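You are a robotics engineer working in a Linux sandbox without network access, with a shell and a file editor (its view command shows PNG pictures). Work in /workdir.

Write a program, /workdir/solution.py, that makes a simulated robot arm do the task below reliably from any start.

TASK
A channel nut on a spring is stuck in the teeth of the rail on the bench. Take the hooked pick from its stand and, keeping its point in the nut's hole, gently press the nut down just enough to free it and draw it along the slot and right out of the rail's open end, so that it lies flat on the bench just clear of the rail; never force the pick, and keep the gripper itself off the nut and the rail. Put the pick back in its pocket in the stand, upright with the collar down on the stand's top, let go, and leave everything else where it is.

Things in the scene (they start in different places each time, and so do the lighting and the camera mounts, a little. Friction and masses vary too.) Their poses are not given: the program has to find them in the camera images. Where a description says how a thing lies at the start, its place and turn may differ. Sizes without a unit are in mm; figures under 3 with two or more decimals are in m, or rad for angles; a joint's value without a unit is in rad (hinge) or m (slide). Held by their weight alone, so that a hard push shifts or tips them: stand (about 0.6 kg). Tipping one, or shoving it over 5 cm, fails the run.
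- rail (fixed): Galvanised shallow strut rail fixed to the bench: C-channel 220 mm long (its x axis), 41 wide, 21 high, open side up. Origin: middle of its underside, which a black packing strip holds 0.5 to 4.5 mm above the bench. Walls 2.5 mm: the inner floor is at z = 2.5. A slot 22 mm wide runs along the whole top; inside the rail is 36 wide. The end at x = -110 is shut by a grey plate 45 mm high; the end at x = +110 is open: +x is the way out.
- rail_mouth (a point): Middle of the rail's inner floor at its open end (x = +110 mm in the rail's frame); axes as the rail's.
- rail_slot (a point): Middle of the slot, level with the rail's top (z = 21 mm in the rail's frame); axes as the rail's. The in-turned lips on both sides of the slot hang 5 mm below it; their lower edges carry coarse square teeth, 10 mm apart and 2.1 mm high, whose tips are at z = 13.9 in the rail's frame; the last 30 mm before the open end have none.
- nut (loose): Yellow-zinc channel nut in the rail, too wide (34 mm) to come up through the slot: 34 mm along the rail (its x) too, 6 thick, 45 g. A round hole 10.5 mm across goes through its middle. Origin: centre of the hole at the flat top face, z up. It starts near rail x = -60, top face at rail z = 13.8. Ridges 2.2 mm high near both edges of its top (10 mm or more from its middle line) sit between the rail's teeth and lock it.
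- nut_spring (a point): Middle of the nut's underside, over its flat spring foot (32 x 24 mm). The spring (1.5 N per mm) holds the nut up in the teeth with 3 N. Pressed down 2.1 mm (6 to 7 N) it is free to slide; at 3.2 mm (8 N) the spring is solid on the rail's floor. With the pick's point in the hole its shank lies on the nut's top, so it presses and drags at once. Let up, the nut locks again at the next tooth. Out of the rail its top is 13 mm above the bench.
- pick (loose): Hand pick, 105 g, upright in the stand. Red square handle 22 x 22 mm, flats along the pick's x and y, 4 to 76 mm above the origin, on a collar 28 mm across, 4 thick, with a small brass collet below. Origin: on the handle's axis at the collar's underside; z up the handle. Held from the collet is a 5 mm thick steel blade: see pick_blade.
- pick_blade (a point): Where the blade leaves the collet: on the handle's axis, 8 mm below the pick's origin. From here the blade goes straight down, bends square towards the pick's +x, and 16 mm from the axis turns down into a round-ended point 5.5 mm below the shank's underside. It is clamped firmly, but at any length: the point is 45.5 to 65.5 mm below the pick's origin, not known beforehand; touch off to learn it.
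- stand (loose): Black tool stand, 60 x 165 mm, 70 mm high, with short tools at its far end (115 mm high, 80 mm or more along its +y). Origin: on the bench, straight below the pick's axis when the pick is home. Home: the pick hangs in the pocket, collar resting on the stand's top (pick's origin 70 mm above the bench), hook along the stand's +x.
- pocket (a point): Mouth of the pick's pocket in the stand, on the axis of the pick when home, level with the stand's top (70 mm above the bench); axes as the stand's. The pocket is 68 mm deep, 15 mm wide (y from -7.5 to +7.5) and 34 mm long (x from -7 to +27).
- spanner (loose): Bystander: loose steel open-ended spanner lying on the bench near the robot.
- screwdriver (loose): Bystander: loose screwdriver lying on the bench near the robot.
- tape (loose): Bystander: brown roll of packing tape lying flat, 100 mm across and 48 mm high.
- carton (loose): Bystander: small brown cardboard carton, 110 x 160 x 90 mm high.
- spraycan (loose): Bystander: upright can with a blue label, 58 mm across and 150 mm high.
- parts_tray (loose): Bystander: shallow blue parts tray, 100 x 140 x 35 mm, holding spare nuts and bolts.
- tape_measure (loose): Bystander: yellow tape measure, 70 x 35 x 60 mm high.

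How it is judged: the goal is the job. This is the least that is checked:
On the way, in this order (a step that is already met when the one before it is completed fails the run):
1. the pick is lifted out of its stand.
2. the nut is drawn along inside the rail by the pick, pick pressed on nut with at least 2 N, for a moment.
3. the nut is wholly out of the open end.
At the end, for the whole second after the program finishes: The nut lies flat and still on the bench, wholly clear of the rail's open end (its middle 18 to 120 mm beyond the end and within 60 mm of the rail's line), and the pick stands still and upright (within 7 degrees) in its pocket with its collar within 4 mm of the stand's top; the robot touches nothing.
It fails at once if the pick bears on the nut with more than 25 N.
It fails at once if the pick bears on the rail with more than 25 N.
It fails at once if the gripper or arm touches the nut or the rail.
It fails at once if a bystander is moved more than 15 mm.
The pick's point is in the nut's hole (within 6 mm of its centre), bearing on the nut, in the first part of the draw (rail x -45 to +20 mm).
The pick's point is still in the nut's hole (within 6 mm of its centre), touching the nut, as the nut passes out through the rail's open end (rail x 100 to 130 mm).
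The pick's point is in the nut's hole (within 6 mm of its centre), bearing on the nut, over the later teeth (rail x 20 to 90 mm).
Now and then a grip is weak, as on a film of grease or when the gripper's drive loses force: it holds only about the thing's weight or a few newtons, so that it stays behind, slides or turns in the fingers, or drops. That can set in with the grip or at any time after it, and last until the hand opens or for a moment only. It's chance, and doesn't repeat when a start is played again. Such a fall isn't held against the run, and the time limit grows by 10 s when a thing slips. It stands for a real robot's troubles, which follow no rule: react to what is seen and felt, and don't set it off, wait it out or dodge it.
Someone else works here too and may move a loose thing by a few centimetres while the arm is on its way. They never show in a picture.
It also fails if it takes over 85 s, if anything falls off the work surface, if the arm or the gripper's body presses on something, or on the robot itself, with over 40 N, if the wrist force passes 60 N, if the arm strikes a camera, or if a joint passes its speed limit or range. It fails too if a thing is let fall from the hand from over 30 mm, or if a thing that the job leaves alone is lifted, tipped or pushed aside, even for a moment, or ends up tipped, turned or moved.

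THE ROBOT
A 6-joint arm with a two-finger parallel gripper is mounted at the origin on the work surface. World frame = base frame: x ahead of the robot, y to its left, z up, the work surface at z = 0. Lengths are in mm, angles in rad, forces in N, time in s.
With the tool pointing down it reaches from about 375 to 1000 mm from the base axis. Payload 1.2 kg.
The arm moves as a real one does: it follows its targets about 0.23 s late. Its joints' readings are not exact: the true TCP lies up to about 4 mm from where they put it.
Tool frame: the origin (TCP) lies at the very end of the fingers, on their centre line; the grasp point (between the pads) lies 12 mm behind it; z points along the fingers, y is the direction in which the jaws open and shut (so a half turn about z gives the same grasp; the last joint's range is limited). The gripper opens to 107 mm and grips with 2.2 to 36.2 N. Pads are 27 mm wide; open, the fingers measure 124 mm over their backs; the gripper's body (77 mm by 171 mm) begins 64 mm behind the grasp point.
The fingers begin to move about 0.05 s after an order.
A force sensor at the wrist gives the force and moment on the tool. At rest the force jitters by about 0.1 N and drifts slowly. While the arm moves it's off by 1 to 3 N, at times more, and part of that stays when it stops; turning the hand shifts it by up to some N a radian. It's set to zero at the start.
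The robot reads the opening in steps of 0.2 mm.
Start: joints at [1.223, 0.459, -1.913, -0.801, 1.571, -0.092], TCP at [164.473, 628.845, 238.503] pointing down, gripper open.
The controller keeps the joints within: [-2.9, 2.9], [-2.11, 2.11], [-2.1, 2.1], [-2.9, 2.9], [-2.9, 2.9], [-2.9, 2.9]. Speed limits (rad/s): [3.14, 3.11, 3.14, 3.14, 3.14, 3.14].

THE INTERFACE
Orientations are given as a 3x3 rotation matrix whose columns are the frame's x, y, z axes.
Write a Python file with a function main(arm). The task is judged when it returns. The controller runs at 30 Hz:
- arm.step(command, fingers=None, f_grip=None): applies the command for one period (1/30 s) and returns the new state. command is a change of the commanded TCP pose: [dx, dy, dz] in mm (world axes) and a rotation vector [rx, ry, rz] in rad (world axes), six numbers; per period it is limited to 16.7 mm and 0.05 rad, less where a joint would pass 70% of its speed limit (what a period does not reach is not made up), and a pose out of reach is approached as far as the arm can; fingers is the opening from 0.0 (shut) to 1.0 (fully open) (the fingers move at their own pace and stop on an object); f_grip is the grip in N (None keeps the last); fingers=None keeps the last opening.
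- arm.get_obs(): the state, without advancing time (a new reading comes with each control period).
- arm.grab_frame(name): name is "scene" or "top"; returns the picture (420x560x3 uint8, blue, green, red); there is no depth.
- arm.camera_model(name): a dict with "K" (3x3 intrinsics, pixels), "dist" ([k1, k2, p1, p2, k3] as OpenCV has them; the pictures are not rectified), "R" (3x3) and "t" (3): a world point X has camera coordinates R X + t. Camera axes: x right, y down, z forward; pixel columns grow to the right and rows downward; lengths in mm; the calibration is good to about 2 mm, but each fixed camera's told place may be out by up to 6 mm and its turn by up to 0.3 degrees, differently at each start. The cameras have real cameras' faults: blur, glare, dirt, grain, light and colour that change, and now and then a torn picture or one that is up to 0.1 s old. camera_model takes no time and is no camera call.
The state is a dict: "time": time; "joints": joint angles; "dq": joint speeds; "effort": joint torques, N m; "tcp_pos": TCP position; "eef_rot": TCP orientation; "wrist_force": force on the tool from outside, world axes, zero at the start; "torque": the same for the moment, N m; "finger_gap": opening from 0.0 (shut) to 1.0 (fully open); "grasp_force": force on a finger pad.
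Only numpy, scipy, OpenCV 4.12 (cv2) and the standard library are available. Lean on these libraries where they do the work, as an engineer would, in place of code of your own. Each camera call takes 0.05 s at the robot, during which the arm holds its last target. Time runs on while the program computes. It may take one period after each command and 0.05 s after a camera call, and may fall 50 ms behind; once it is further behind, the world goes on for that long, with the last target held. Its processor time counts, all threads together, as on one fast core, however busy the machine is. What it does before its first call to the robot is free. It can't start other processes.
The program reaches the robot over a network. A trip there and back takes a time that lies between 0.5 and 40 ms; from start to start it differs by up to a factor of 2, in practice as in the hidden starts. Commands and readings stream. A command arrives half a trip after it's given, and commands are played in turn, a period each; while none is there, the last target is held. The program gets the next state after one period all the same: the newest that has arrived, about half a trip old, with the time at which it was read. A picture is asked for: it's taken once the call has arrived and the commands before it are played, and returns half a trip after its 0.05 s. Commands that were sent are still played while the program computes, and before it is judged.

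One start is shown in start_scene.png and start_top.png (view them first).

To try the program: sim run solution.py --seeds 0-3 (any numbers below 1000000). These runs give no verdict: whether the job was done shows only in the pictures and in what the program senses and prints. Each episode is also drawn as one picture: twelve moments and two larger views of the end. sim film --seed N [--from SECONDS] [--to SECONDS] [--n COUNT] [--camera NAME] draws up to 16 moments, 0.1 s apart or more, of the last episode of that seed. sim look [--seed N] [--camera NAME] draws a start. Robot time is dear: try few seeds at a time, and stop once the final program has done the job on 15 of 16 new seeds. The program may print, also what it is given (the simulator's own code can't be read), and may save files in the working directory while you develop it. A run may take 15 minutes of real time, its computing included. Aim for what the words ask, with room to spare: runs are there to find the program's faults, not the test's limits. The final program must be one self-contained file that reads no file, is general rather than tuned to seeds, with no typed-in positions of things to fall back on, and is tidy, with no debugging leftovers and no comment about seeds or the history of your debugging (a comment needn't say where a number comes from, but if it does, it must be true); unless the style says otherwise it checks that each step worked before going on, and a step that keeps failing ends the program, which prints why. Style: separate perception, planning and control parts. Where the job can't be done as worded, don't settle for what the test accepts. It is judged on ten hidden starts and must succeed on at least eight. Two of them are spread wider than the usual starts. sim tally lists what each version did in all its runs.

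```bash
cd /workdir; ls -la; sim --help; nproc; python3 -V
```

View /workdir/start_scene.png

View /workdir/start_top.png

```text
total 528
drwxr-xr-x  3 agent agent   4096 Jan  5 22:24 .
drwxr-xr-x 23 root  root    4096 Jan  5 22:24 ..
drwxr-xr-x  2 agent agent   4096 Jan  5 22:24 pics
-rw-r--r--  1 agent agent 255821 Jan  1  1970 start_scene.png
-rw-r--r--  1 agent agent 269265 Jan  1  1970 start_top.png
usage: sim [-h] {run,look,film,tally} ...

positional arguments:
  {run,look,film,tally}

options:
  -h, --help            show this help message and exit
4
Python 3.13.15
```

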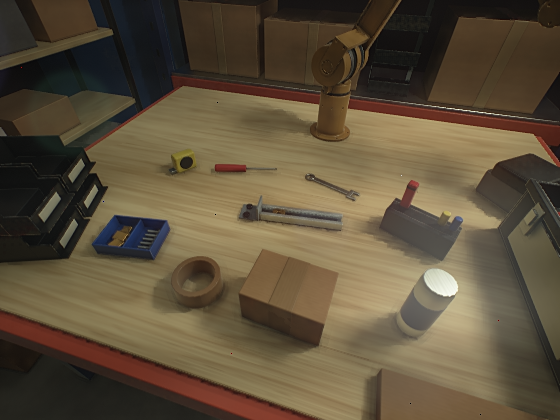

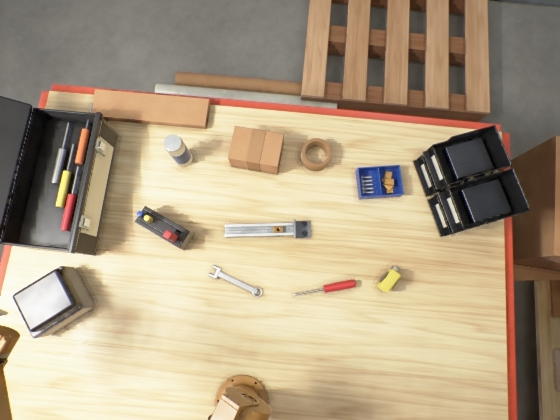

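```bash
cd /workdir; for c in run look film tally; do sim $c --help; done; ls pics; python3 -c "import cv2,scipy,numpy;print(cv2.__version__,scipy.__version__,numpy.__version__)"; python3 -c "import matplotlib"; pip list 2>/dev/null
```

```text
usage: sim run [-h] [--seeds SEEDS] [--film] program

positional arguments:
  program

options:
  -h, --help     show this help message and exit
  --seeds SEEDS
  --film
usage: sim look [-h] [--seed SEED] [--camera CAMERA]

options:
  -h, --help       show this help message and exit
  --seed SEED
  --camera CAMERA
usage: sim film [-h] [--seed SEED] [--from START] [--to STOP] [--n N]
                [--camera CAMERA]

options:
  -h, --help       show this help message and exit
  --seed SEED
  --from START
  --to STOP
  --n N
  --camera CAMERA
usage: sim tally [-h] [program]

positional arguments:
  program

options:
  -h, --help  show this help message and exit
4.12.0 1.16.1 2.3.5
Traceback (most recent call last):
  File "<string>", line 1, in <module>
    import matplotlib
ModuleNotFoundError: No module named 'matplotlib'
```

```bash
cd /workdir; mkdir -p data; cat > cap.py <<'E'
import numpy as np, pickle, time, os
def main(arm):
    d={'obs':arm.get_obs()}
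    for n in ('scene','top'):
        d[n+'_m']=arm.camera_model(n)
        d[n]=[]
    for i in range(5):
        for n in ('scene','top'):
            d[n].append(arm.grab_frame(n))
    tag='%.3f'%d['top_m']['t'][0]
    pickle.dump(d,open('data/c_%s.pkl'%tag,'wb'))
    print('TAG',tag,arm.get_obs()['time'])
E
sim run cap.py --seeds 0-11 | tee cap.log; ls data pics
```

```text
seed 0: ran (1.82 s)
  peaks (forces smoothed over 0.04 s; joint_speed as a share of its limit): {'wrist_N': 0.03, 'joint_speed': 0.0}
  printed:
    TAG -65.593 0.5167
seed 1: ran (1.82 s)
  peaks (forces smoothed over 0.04 s; joint_speed as a share of its limit): {'wrist_N': 0.03, 'joint_speed': 0.0}
  printed:
    TAG -30.332 0.525
seed 2: ran (1.83 s)
  peaks (forces smoothed over 0.04 s; joint_speed as a share of its limit): {'wrist_N': 0.03, 'joint_speed': 0.0}
  printed:
    TAG -77.699 0.5333
seed 3: ran (1.82 s)
  peaks (forces smoothed over 0.04 s; joint_speed as a share of its limit): {'wrist_N': 0.03, 'joint_speed': 0.0}
  printed:
    TAG -56.034 0.525
seed 4: ran (1.83 s)
  peaks (forces smoothed over 0.04 s; joint_speed as a share of its limit): {'wrist_N': 0.03, 'joint_speed': 0.0}
  printed:
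    TAG -103.636 0.5333
seed 5: ran (1.82 s)
  peaks (forces smoothed over 0.04 s; joint_speed as a share of its limit): {'wrist_N': 0.03, 'joint_speed': 0.0}
  printed:
    TAG -57.919 0.525
seed 6: ran (1.82 s)
  peaks (forces smoothed over 0.04 s; joint_speed as a share of its limit): {'wrist_N': 0.03, 'joint_speed': 0.0}
  printed:
    TAG -78.769 0.5167
seed 7: ran (1.82 s)
  peaks (forces smoothed over 0.04 s; joint_speed as a share of its limit): {'wrist_N': 0.03, 'joint_speed': 0.0}
  printed:
    TAG -110.340 0.525
seed 8: ran (1.82 s)
  peaks (forces smoothed over 0.04 s; joint_speed as a share of its limit): {'wrist_N': 0.03, 'joint_speed': 0.0}
  printed:
    TAG -91.184 0.525
seed 9: ran (1.82 s)
  peaks (forces smoothed over 0.04 s; joint_speed as a share of its limit): {'wrist_N': 0.03, 'joint_speed': 0.0}
  printed:
    TAG -34.294 0.5167
seed 10: ran (1.82 s)
  peaks (forces smoothed over 0.04 s; joint_speed as a share of its limit): {'wrist_N': 0.03, 'joint_speed': 0.0}
  printed:
    TAG -87.058 0.5167
seed 11: ran (1.82 s)
  peaks (forces smoothed over 0.04 s; joint_speed as a share of its limit): {'wrist_N': 0.03, 'joint_speed': 0.0}
  printed:
    TAG -43.331 0.5167
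12 run
data:
c_-103.636.pkl
c_-110.340.pkl
c_-30.332.pkl
c_-34.294.pkl
c_-43.331.pkl
c_-56.034.pkl
c_-57.919.pkl
c_-65.593.pkl
c_-77.699.pkl
c_-78.769.pkl
c_-87.058.pkl
c_-91.184.pkl

pics:
```

```bash
cd /workdir; cat > ren.py <<'E'
import re,os,sys
s=open(sys.argv[1]).read()
for seed,tag in re.findall(r'seed (\d+):.*?TAG (\S+)',s,re.S):
    os.rename(f'data/c_{tag}.pkl',f'data/{sys.argv[2]}{seed}.pkl')
E
python3 ren.py cap.log s; cat > v.py <<'E'
import pickle,numpy as np,cv2
np.set_printoptions(precision=3,suppress=True)
D=[pickle.load(open(f'data/s{i}.pkl','rb')) for i in range(12)]
print(D[0]['obs'])
for d in D[:4]:
  for n in ('scene','top'):
    m=d[n+'_m'];R=np.array(m['R']);print(n,np.array(m['K']).ravel(),np.array(m['dist']),-R.T@np.array(m['t']),R[2])
for n in ('scene','top'):
    ims=[np.median(d[n],0).astype(np.uint8) for d in D]
    cv2.imwrite(f'm_{n}.png',np.vstack([np.hstack(ims[i:i+3]) for i in range(0,12,3)]))
E
python3 v.py
```

View /workdir/m_top.png

View /workdir/m_scene.png

```text
{'time': 0.0, 'joints': array([ 1.223,  0.459, -1.913, -0.8  ,  1.571, -0.092]), 'dq': array([ 0.001, -0.001, -0.002, -0.001, -0.002,  0.   ]), 'effort': array([  0.037, -20.766,   8.187,  -1.991,  -0.01 ,   0.018]), 'tcp_pos': array([164.377, 628.55 , 237.871]), 'eef_rot': array([[ 0.253,  0.967, -0.001],
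       [ 0.967, -0.253, -0.001],
       [-0.002, -0.   , -1.   ]]), 'wrist_force': array([0., 0., 0.]), 'torque': array([-0.   , -0.001,  0.   ]), 'grasp_force': 0.0, 'finger_gap': 1.000365305357812}
scene [288.322   0.    279.5     0.    288.322 209.5     0.      0.      1.   ] [-0.009  0.012  0.     0.     0.   ] [1055.842  101.774  573.646] [-0.677 -0.216 -0.703]
top [379.715   0.    279.868   0.    379.277 208.494   0.      0.      1.   ] [-0.054  0.059 -0.001  0.001 -0.019] [ 353.439  -66.171 1190.763] [ 0.196 -0.003 -0.981]
scene [288.322   0.    279.5     0.    288.322 209.5     0.      0.      1.   ] [-0.009  0.012  0.     0.     0.   ] [1058.635   80.36   535.271] [-0.707 -0.18  -0.684]
top [379.715   0.    279.868   0.    379.277 208.494   0.      0.      1.   ] [-0.054  0.059 -0.001  0.001 -0.019] [ 335.933  -55.599 1211.822] [ 0.204  0.001 -0.979]
scene [288.322   0.    279.5     0.    288.322 209.5     0.      0.      1.   ] [-0.009  0.012  0.     0.     0.   ] [1075.15   107.931  559.415] [-0.682 -0.243 -0.69 ]
top [379.715   0.    279.868   0.    379.277 208.494   0.      0.      1.   ] [-0.054  0.059 -0.001  0.001 -0.019] [ 347.363  -38.643 1217.132] [ 0.199 -0.025 -0.98 ]
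scene [288.322   0.    279.5     0.    288.322 209.5     0.      0.      1.   ] [-0.009  0.012  0.     0.     0.   ] [1074.374   92.49   560.69 ] [-0.685 -0.219 -0.695]
top [379.715   0.    279.868   0.    379.277 208.494   0.      0.      1.   ] [-0.054  0.059 -0.001  0.001 -0.019] [ 360.392  -55.442 1218.042] [ 0.17   0.01  -0.985]
```

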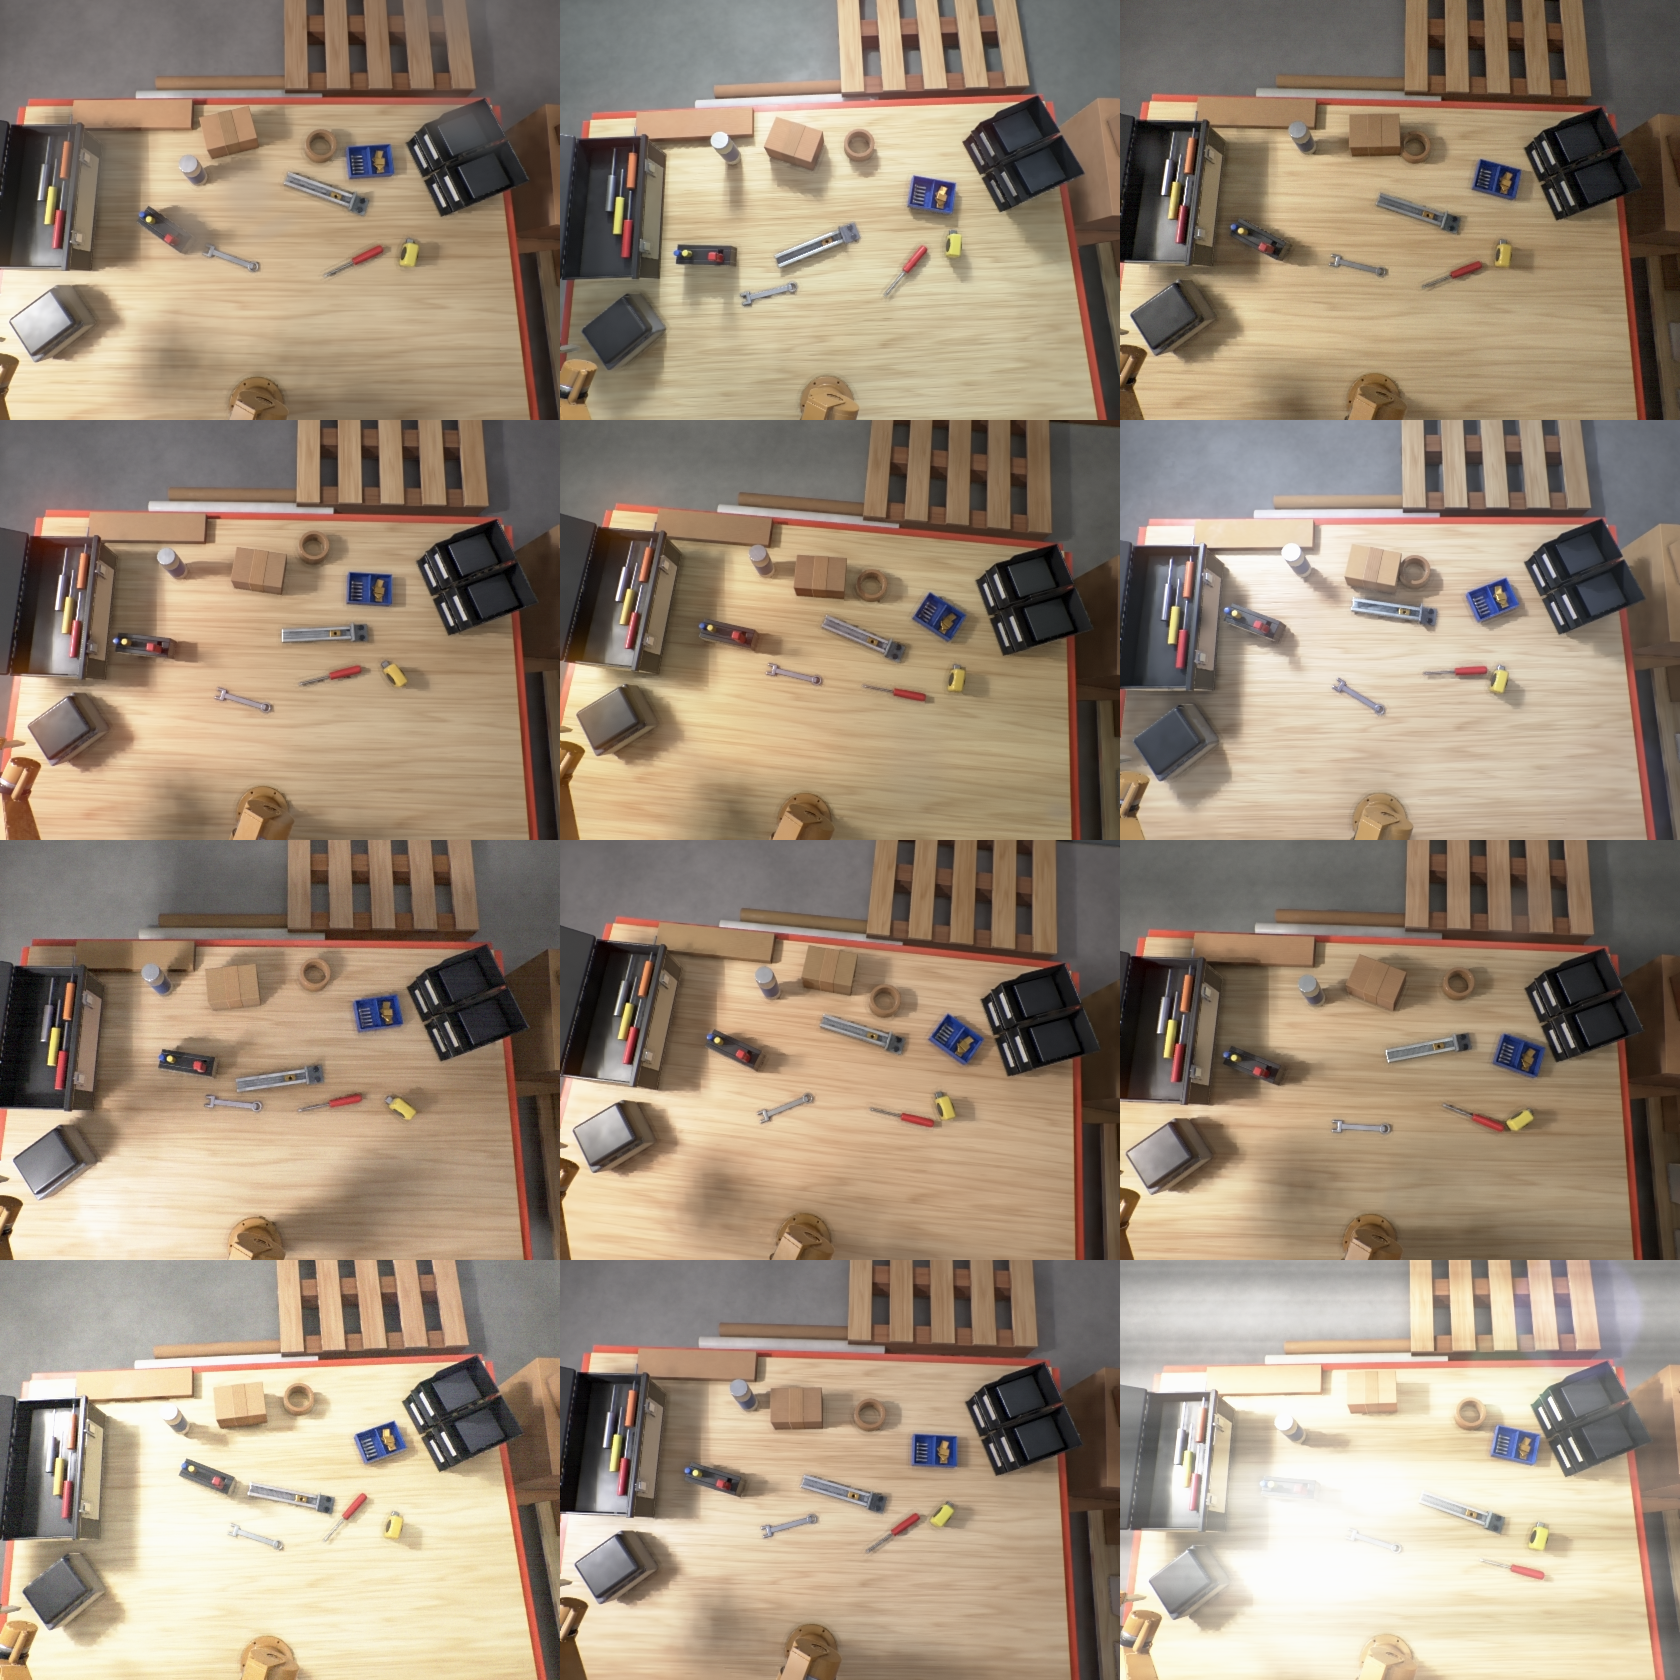

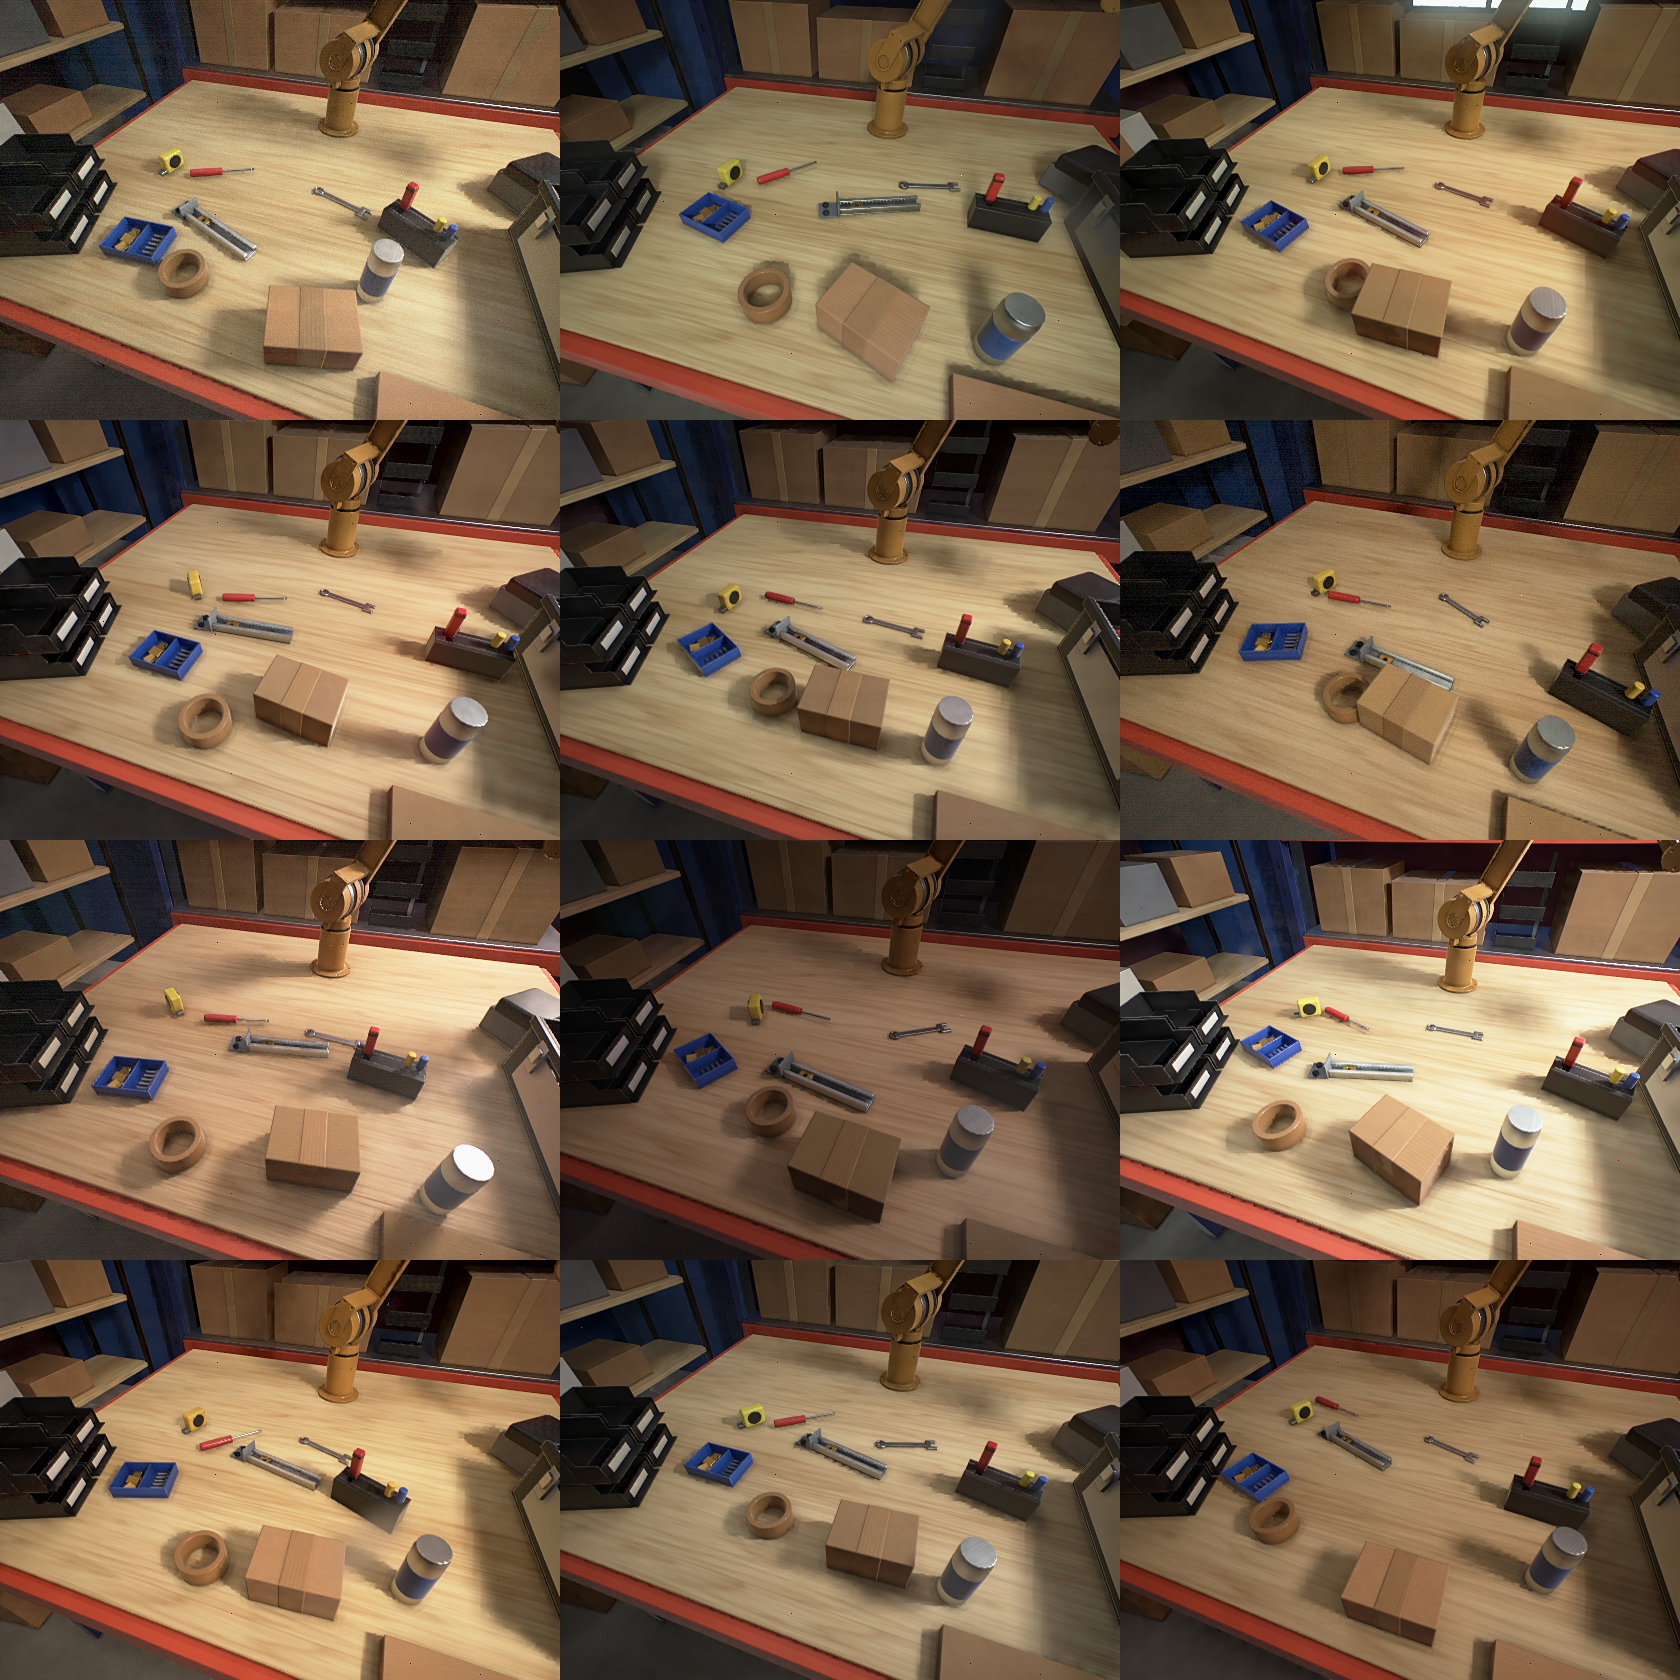

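```bash
cd /workdir; cat > v2.py <<'E'
import pickle,numpy as np,cv2
L=[(1,(258,246),(145,255),(310,205),(450,210)),(3,(325,214),(145,225),(245,207),(472,225)),(9,(290,237),(208,217),(277,207),(370,228)),(11,(342,252),(168,228),(236,187),(428,235)),(7,(303,194),(176,210),(258,242),(438,230))]
rows=[]
for s,a,b,c,e in L:
    d=pickle.load(open(f'data/s{s}.pkl','rb'))
    r=[]
    for n,p in (('top',a),('top',b),('scene',c),('scene',e)):
        im=np.mean(d[n],0).astype(np.uint8)
        r.append(cv2.resize(im[p[1]-45:p[1]+45,p[0]-60:p[0]+60],None,fx=4,fy=4,interpolation=cv2.INTER_CUBIC))
    rows.append(np.hstack(r))
cv2.imwrite('z.png',np.vstack(rows))
E
python3 v2.py; sim look --seed 1; ls pics
```

View /workdir/z.png

```text
picture: /workdir/pics/look_1.png
look_1.png
```

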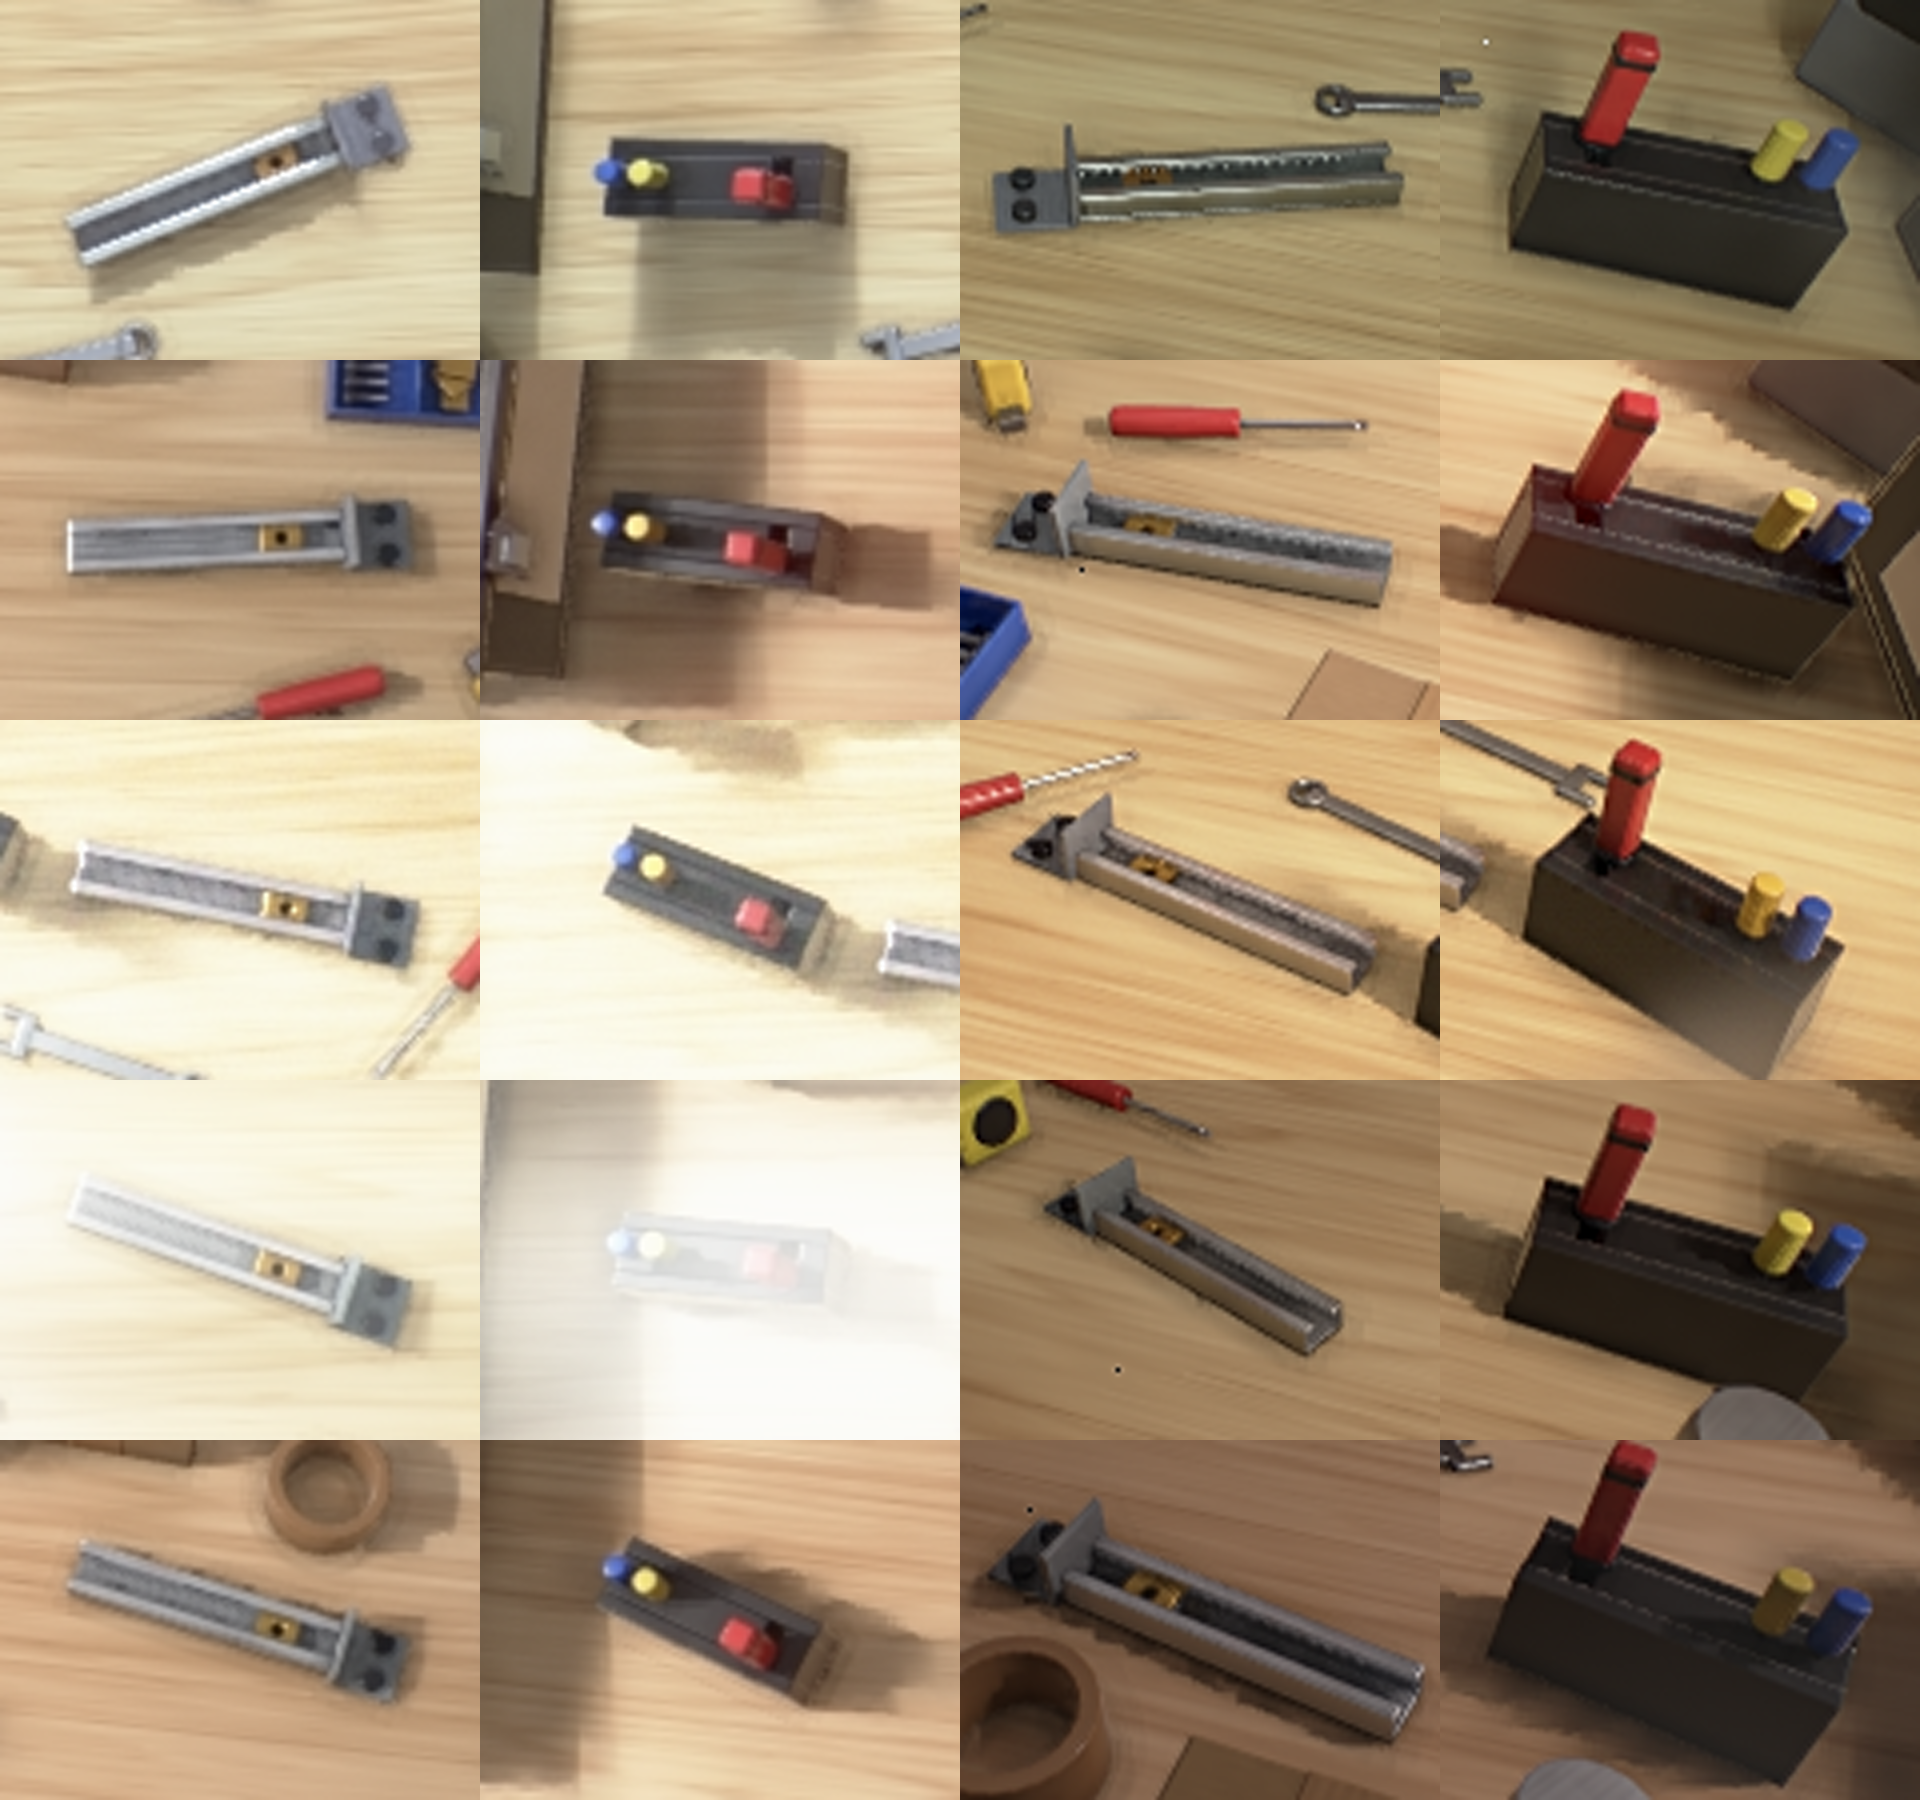

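```bash
cd /workdir; cat > perc.py <<'E'
import math
from collections import deque, namedtuple

import cv2
import numpy as np
from scipy.spatial.transform import Rotation

cv2.setNumThreads(1)

UP = np.array([0.0, 0.0, 1.0])


def rot_z(angle):
    c, s = math.cos(angle), math.sin(angle)
    return np.array([[c, -s, 0.0], [s, c, 0.0], [0.0, 0.0, 1.0]])


def wrap(angle):
    return (angle + math.pi) % (2 * math.pi) - math.pi


class Camera:
    """A fixed camera's geometry."""

    def __init__(self, model):
        self.K, self.dist, self.R, self.t = (np.array(model[k], float) for k in ("K", "dist", "R", "t"))
        self.centre = -self.R.T @ self.t

    def project(self, points):
        q = np.asarray(points, float) @ self.R.T + self.t
        x, y = q[..., 0] / q[..., 2], q[..., 1] / q[..., 2]
        k1, k2, p1, p2, k3 = self.dist
        r2 = np.minimum(x * x + y * y, 2.0)
        radial = 1 + r2 * (k1 + r2 * (k2 + r2 * k3))
        u = x * radial + 2 * p1 * x * y + p2 * (r2 + 2 * x * x)
        v = y * radial + 2 * p2 * x * y + p1 * (r2 + 2 * y * y)
        return np.stack([self.K[0, 0] * u + self.K[0, 2], self.K[1, 1] * v + self.K[1, 2]], -1)


class Prism:
    """An upright convex prism. Prisms of a higher layer are drawn over those of a lower one."""

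    def __init__(self, outline, z0, z1, layer):
        outline = np.asarray(outline, float)
        n = len(outline)
        self.layer = layer
        self.low, self.high = outline.min(0), outline.max(0)
        self.corners = np.vstack([np.c_[outline, np.full(n, z0)], np.c_[outline, np.full(n, z1)]])
        self.faces = [[i, (i + 1) % n, (i + 1) % n + n, i + n] for i in range(n)] + [list(range(n, 2 * n))]
        edges = np.roll(outline, -1, 0) - outline
        self.normals = np.vstack([np.c_[edges[:, 1], -edges[:, 0], np.zeros(n)], UP])


def box(x0, x1, y0, y1, z0, z1, layer):
    return Prism([(x0, y0), (x1, y0), (x1, y1), (x0, y1)], z0, z1, layer)


def post(x, y, radius, z0, z1, layer):
    a = (np.arange(8) + 0.5) * math.pi / 4
    return Prism(np.c_[x + 1.04 * radius * np.cos(a), y + 1.04 * radius * np.sin(a)], z0, z1, layer)


def placed(prisms, x, y, yaw, z=0.0):
    return prisms, rot_z(yaw), np.array([x, y, z])


class Comparison:
    """Compares a drawing of a shape with a patch of one picture; the faces' colours are fitted."""
    FINE = 4

    def __init__(self, camera, picture, shape):
        self.camera = camera
        prisms, turn, origin = shape
        eye = turn.T @ (camera.centre - origin)
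        order = sorted(range(len(prisms)), key=lambda i: (
            prisms[i].layer, -np.linalg.norm(np.clip(eye[:2], prisms[i].low, prisms[i].high) - eye[:2])))
        self.faces = [(i, face) for i in order for face, normal in zip(prisms[i].faces, prisms[i].normals)
                      if normal @ (eye - prisms[i].corners[face[0]]) > 0]
        pixels = camera.project(np.vstack([p.corners for p in prisms]) @ turn.T + origin)
        size = np.array(picture.shape[1::-1])
        self.low = np.clip(pixels.min(0) - 7, 0, size - 8).astype(int)
        high = np.clip(pixels.max(0) + 8, self.low + 8, size).astype(int)
        self.size = tuple(high - self.low)
        self.patch = picture[self.low[1]:high[1], self.low[0]:high[0]]
        self.seen = self.detail(self.patch, 0.5).reshape(-1, 3)
        self.weight = np.ones(len(self.seen), np.float32)

    @staticmethod
    def detail(image, blur):
        image = cv2.GaussianBlur(image, (5, 5), blur)
        return image - cv2.GaussianBlur(image, (11, 11), 2.2)

    def labels(self, shape):
        prisms, turn, origin = shape
        canvas = np.zeros((self.size[1] * self.FINE, self.size[0] * self.FINE), np.uint8)
        pixels = [np.rint(((self.camera.project(p.corners @ turn.T + origin) - self.low + 0.5) * self.FINE - 0.5) * 16)
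                  .astype(np.int32) for p in prisms]
        for label, (i, face) in enumerate(self.faces, 1):
            cv2.fillConvexPoly(canvas, pixels[i][face], label, cv2.LINE_8, 4)
        return canvas

    def shrink(self, fine):
        return self.detail(cv2.resize(fine, self.size, interpolation=cv2.INTER_AREA).astype(np.float32), 0.8)

    def fit_colours(self, shape):
        labels = self.labels(shape)
        cover = np.stack([self.shrink(cv2.compare(labels, k + 1, cv2.CMP_EQ)).ravel()
                          for k in range(len(self.faces))], 1) / 255
        near = np.abs(cover).sum(1) > 0.08
        for _ in range(2):
            weighted = cover.T * self.weight
            colours = np.linalg.solve(weighted @ cover + 0.02 * np.eye(cover.shape[1]), weighted @ self.seen).astype(np.float32)
            error = ((self.seen - cover @ colours) ** 2).sum(1)
            self.noise = np.median(error[near]) + 1.0 if near.any() else 1e9
            self.weight = (1 / (1 + error / (8 * self.noise))).astype(np.float32)
        self.colours = np.vstack([np.zeros((1, 3), np.float32), colours])
        self.quality = 1 - (error[near].sum() + 1) / ((self.seen[near] ** 2).sum() + 1)

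    def residual(self, shape):
        drawn = self.shrink(np.take(self.colours, self.labels(shape), 0)).reshape(-1, 3)
        return ((drawn - self.seen) * np.sqrt(self.weight / self.noise)[:, None]).ravel()


def fit_shape(camera, picture, shape_of, start, steps, rounds=12, prior=0.0):
    """Gauss-Newton fit of a shape's parameters to a picture; returns them and the share of detail explained."""
    start, steps = np.array(start, float), np.array(steps, float)
    params = start.copy()
    view = Comparison(camera, picture, shape_of(params))
    for _ in range(rounds):
        shape = shape_of(params)
        view.fit_colours(shape)
        residual = view.residual(shape)
        jacobian = np.stack([view.residual(shape_of(params + d)) - view.residual(shape_of(params - d))
                             for d in np.diag(steps)], 1) / 2
        move = -np.linalg.solve(jacobian.T @ jacobian + (1 + prior) * np.eye(len(steps)),
                                jacobian.T @ residual + prior * (params - start) / steps)
        params += np.clip(1.5 * move, -3, 3) * steps
        if np.abs(move).max() < 0.05:
            break
    return params, view.quality


def search(camera, picture, marks, xs, ys, yaws):
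    """Colour correlation of marks (x, y, z, colour) with a picture, for each yaw and each place of a grid."""
    cell = xs[1] - xs[0]
    points = np.array([m[:3] for m in marks], float)
    wanted = np.array([m[3] for m in marks], np.float32) @ OPPONENT.T
    wanted -= wanted.mean(0)
    wanted /= np.linalg.norm(wanted)
    pad = int(np.hypot(points[:, 0], points[:, 1]).max() / cell) + 2
    gx, gy = np.meshgrid(xs[0] + cell * np.arange(-pad, len(xs) + pad),
                         ys[0] + cell * np.arange(-pad, len(ys) + pad), indexing="ij")
    features = cv2.GaussianBlur(picture, (0, 0), 0.9) @ OPPONENT.T
    levels = {}
    for z in set(points[:, 2]):
        pixels = camera.project(np.dstack([gx, gy, np.full_like(gx, z)])).astype(np.float32)
        levels[z] = cv2.remap(features, pixels, None, cv2.INTER_LINEAR, borderMode=cv2.BORDER_REPLICATE)
    terms = {}
    for mark, colour in zip(marks, wanted):
        if mark[2:] not in terms:
            level = levels[mark[2]]
            terms[mark[2:]] = np.dstack([level, (level ** 2).sum(2), level @ colour])
    scores = []
    for yaw in yaws:
        total = np.zeros((len(xs), len(ys), 5), np.float32)
        for mark, (i, j, _) in zip(marks, np.rint(points @ rot_z(yaw).T / cell).astype(int) + pad):
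            total += terms[mark[2:]][i:i + len(xs), j:j + len(ys)]
        spread = total[..., 3] - (total[..., 0] ** 2 + total[..., 1] ** 2 + total[..., 2] ** 2) / len(marks)
        scores.append(total[..., 4] / np.sqrt(np.maximum(spread, 0) + 25 * len(marks)))
    return np.array(scores)

OPPONENT = np.array([[0.15, 0.15, 0.15], [0.0, -1.0, 1.0], [-1.0, 0.5, 0.5]], np.float32)
WOOD, BLACK, RED, YELLOW, BLUE = (120, 165, 195), (50, 50, 55), (55, 55, 190), (70, 180, 200), (170, 90, 60)
ZINC, SHADE, BRASS = (165, 170, 175), (105, 108, 112), (50, 125, 170)
STAND_MARKS = ([(x, y, 70, BLACK) for x in (-20, 20) for y in (-22, 22, 45, 68, 120)] + [(0, 50, 70, BLACK)]
    + [(x, y, 0, WOOD) for x in (-110, 65) for y in (-20, 30, 80, 120)] + [(x, -55, 0, WOOD) for x in (-20, 20)]
    + [(0, 92, z, YELLOW) for z in (100, 112, 112)] + [(0, 120, z, BLUE) for z in (100, 112, 112)])
HANDLE_MARKS = [(0, 0, z, RED) for z in (100, 112, 140, 140)]
RAIL_MARKS = ([(x, y, 20, ZINC) for x in (-90, -30, 15, 60, 100) for y in (-15, 15)]
    + [(x, 0, 20, SHADE) for x in (-95, -20, 20, 60, 100)] + [(x, y, 5, SHADE) for x in (-128, -145) for y in (-18, 0, 18)]
    + [(x, y, 20, WOOD) for x in (-80, -20, 40, 100) for y in (-42, 42)] + [(x, y, 5, WOOD) for x in (-170, 128) for y in (-10, 10)]
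    + [(x, 0, 20, BRASS) for x in (-70, -50)])

def stand_shape(p, g=(-30,135,92,120,10,9,115,115), pick=True):
    pr=[box(-30,30,g[0],g[1],0,70,0), post(0,g[2],g[4],70,g[6],2), post(0,g[3],g[5],70,g[7],2), box(-7,27,-7.5,7.5,70,70,1)]
    if pick: pr+=[post(0,0,14,70,74,1.5), box(-11,11,-11,11,74,146,2)]
    return placed(pr,*p[:3])

def rail_shape(p, g=(-114,-154,26,26,-136,14,7,12)):
    n=p[3]
    pr=[box(-110,110,-18,18,0,2.5,0), box(g[1],g[0],-g[2],g[2],-2.5,2.5,0),
        box(n-17,n+17,-17,17,7.8,13.8,1), post(n,0,5.25,13.8,13.8,1.5),
        box(-110,110,18,20.5,0,14,1), box(-110,110,-20.5,-18,0,14,1), box(g[0],-110,-g[3],g[3],0,14,1),
        post(g[4],g[5],g[6],2.5,g[7],1), post(g[4],-g[5],g[6],2.5,g[7],1),
        box(-110,110,11,20.5,14,21,2), box(-110,110,-20.5,-11,14,21,2), box(g[0],-110,-g[3],g[3],14,45,2)]
    return placed(pr,*p[:3],2.5)
E
cat > t1.py <<'E'
from perc import *
import pickle,time
np.set_printoptions(precision=2,suppress=True,linewidth=200)
xs=np.arange(330,900,6.);ys=np.arange(-450,560,6.);yaws=np.radians(np.arange(-180,180,6.))
out={}
for s in range(12):
    d=pickle.load(open(f'data/s{s}.pkl','rb'))
    C={n:Camera(d[n+'_m']) for n in ('top','scene')};I={n:np.median(d[n][:3],0).astype(np.float32) for n in C}
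    for name,marks in (('stand',STAND_MARKS+HANDLE_MARKS),('rail',RAIL_MARKS)):
        t=time.process_time()
        S=[search(C[n],I[n],marks,xs,ys,yaws) for n in C];T=S[0]+S[1]
        k,i,j=np.unravel_index(T.argmax(),T.shape);p=[xs[i],ys[j],yaws[k]]
        b=T.max();T[np.abs(wrap(yaws-yaws[k]))<.6,max(i-8,0):i+8,max(j-8,0):j+8]=0
        print(s,name,np.array(p),'%.2f %.2f second %.2f t %.2f'%(S[0][k,i,j],S[1][k,i,j],T.max(),time.process_time()-t))
        for n in C:
            t=time.process_time()
            if name=='stand':
                q,Q=fit_shape(C[n],I[n],stand_shape,p,[1,1,.012]);t=time.process_time()-t
                g,G=fit_shape(C[n],I[n],lambda v:stand_shape(v,v[3:]),np.r_[q,stand_shape.__defaults__[0]],[1,1,.012]+[1]*8);g=g[3:]
            else:
                q,Q=fit_shape(C[n],I[n],rail_shape,p+[-60],[1,1,.01,1.5]);t=time.process_time()-t
                g,G=fit_shape(C[n],I[n],lambda v:rail_shape(v,v[4:]),np.r_[q,rail_shape.__defaults__[0]],[1,1,.01,1]+[1]*8);g=g[4:]
            out.setdefault((name,n),[]).append(g)
            q[2]=np.degrees(q[2]);print('     ',n,q,'%.2f %.2f t %.2f'%(Q,G,t))
for k,v in out.items():print(k,np.median(v,0),np.std(v,0))
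E
OMP_NUM_THREADS=1 python3 t1.py
```

```text
0 stand [474.   246.    -0.73] 0.85 0.79 second 1.42 t 0.09
      top [482.8  239.05 -38.52] 0.51 0.70 t 0.12
      scene [474.79 235.03 -34.39] 0.35 0.44 t 0.19
0 rail [ 648.   -192.      1.26] 0.87 0.69 second 0.97 t 0.09
      top [ 647.48 -194.12   69.31  -56.1 ] 0.74 0.75 t 0.18
      scene [ 641.93 -192.23   69.51  -61.58] 0.60 0.65 t 0.28
1 stand [438.   306.    -0.21] 0.92 0.87 second 1.26 t 0.09
      top [445.97 312.18  -3.69] 0.72 0.75 t 0.07
      scene [454.7  302.08  -3.48] 0.50 0.57 t 0.14
1 rail [468.    42.     1.88] 0.78 0.72 second 1.04 t 0.08
      top [463.25  45.11 109.75 -66.82] 0.83 0.84 t 0.22
      scene [470.29  39.19 109.35 -57.08] 0.56 0.58 t 0.11
2 stand [450.   324.    -0.52] 0.91 0.82 second 1.46 t 0.09
      top [450.19 319.28 -30.06] 0.50 0.62 t 0.12
      scene [449.92 318.49 -28.19] 0.40 0.51 t 0.20
2 rail [ 588.   -102.      1.26] 0.83 0.72 second 1.00 t 0.08
      top [ 589.13 -102.89   72.62  -57.28] 0.69 0.72 t 0.13
      scene [584.04 -99.59  72.93 -55.67] 0.59 0.64 t 0.27
3 stand [492.  330.   -0.1] 0.89 0.86 second 1.37 t 0.09
      top [485.22 327.09  -9.77] 0.57 0.66 t 0.10
      scene [494.17 326.12  -6.45] 0.33 0.42 t 0.18
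3 rail [ 552.   -156.      1.68] 0.82 0.79 second 1.01 t 0.08
      top [ 551.53 -159.13   93.78  -59.99] 0.69 0.71 t 0.15
      scene [ 554.42 -155.28   93.27  -58.2 ] 0.60 0.67 t 0.22
4 stand [516.   246.    -0.21] 0.93 0.87 second 1.35 t 0.08
      top [515.25 245.29 -12.14] 0.53 0.62 t 0.10
      scene [519.41 246.38  -7.86] 0.54 0.59 t 0.17
4 rail [ 576.   -102.      1.26] 0.85 0.75 second 0.98 t 0.08
      top [ 573.12 -100.14   71.98  -58.03] 0.70 0.73 t 0.23
      scene [ 571.98 -101.68   72.56  -57.14] 0.59 0.65 t 0.14
5 stand [576.   342.    -0.42] 0.92 0.94 second 1.29 t 0.09
      top [578.69 336.92 -21.5 ] 0.48 0.56 t 0.11
      scene [578.36 340.22 -22.46] 0.30 0.43 t 0.13
5 rail [642.   -24.     1.47] 0.81 0.79 second 0.93 t 0.08
      top [642.28 -21.71  80.57 -58.24] 0.77 0.78 t 0.10
      scene [640.83 -22.44  81.23 -59.88] 0.52 0.56 t 0.30
6 stand [522.   162.    -0.21] 0.95 0.90 second 1.41 t 0.08
      top [527.74 160.05  -8.49] 0.58 0.67 t 0.05
      scene [529.6  163.15  -9.43] 0.51 0.55 t 0.07
6 rail [492.   -42.     1.78] 0.82 0.73 second 1.03 t 0.08
      top [494.92 -43.77  98.83 -59.01] 0.71 0.72 t 0.19
      scene [495.57 -43.84  98.81 -57.91] 0.66 0.73 t 0.18
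7 stand [516.   234.    -0.31] 0.91 0.85 second 1.43 t 0.09
      top [517.77 228.07 -18.8 ] 0.62 0.68 t 0.08
      scene [517.1  234.92 -20.8 ] 0.47 0.53 t 0.20
7 rail [648.   -84.     1.36] 0.87 0.82 second 1.05 t 0.08
      top [647.82 -81.57  78.64 -60.8 ] 0.71 0.74 t 0.21
      scene [645.36 -83.76  78.26 -55.67] 0.70 0.74 t 0.13
8 stand [492.   324.    -0.42] 0.91 0.77 second 1.43 t 0.08
      top [487.02 325.26 -25.99] 0.58 0.69 t 0.08
      scene [492.81 326.92 -19.44] 0.25 0.32 t 0.19
8 rail [ 588.   -144.      1.78] 0.86 0.82 second 0.96 t 0.08
      top [ 589.42 -143.79  102.05  -64.78] 0.61 0.66 t 0.20
      scene [ 585.58 -144.56  102.43  -54.91] 0.62 0.72 t 0.22
9 stand [540.   126.    -0.52] 0.90 0.88 second 1.22 t 0.08
      top [551.55 118.29 -24.14] 0.71 0.76 t 0.11
      scene [541.02 119.82 -25.08] 0.44 0.58 t 0.12
9 rail [504.   -66.     1.36] 0.71 0.82 second 0.97 t 0.08
      top [500.6  -68.74  76.58 -52.41] 0.38 0.42 t 0.18
      scene [504.44 -66.71  75.94 -58.39] 0.64 0.76 t 0.15
10 stand [498.   270.    -0.31] 0.94 0.84 second 1.47 t 0.09
      top [492.64 269.2  -20.17] 0.48 0.55 t 0.06
      scene [500.61 272.67 -16.12] 0.49 0.52 t 0.10
10 rail [492.   -60.     1.36] 0.88 0.78 second 1.02 t 0.08
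      top [492.72 -60.01  75.   -58.41] 0.62 0.65 t 0.20
      scene [493.44 -57.33  75.51 -56.87] 0.53 0.60 t 0.26
11 stand [510.  240.   -0.1] 0.72 0.90 second 1.18 t 0.09
      top [510.96 246.36  -5.43] 0.39 0.45 t 0.09
      scene [514.8  241.92  -5.9 ] 0.44 0.56 t 0.16
11 rail [ 456.   -216.      1.26] 0.69 0.76 second 0.93 t 0.09
      top [ 453.53 -215.14   70.11  -58.86] 0.67 0.73 t 0.16
      scene [ 460.11 -215.81   70.24  -58.39] 0.60 0.68 t 0.12
('stand', 'top') [-30.09 134.05  94.83 115.88   8.68   8.24 110.01 114.82] [3.26 6.29 4.57 5.18 0.5  0.4  8.93 9.85]
('stand', 'scene') [-29.89 133.78  93.22 118.36   7.85   7.98 111.66 111.48] [3.34 2.06 2.61 2.59 0.95 0.3  1.16 1.16]
('rail', 'top') [-113.27 -160.28   29.61   25.7  -143.57   15.69   10.15   14.64] [2.2  7.03 1.65 2.15 2.35 1.91 0.67 5.7 ]
('rail', 'scene') [-113.87 -165.51   27.71   26.68 -142.38   15.07   10.19   11.27] [2.37 6.47 2.56 3.44 3.3  1.52 1.75 3.29]
```

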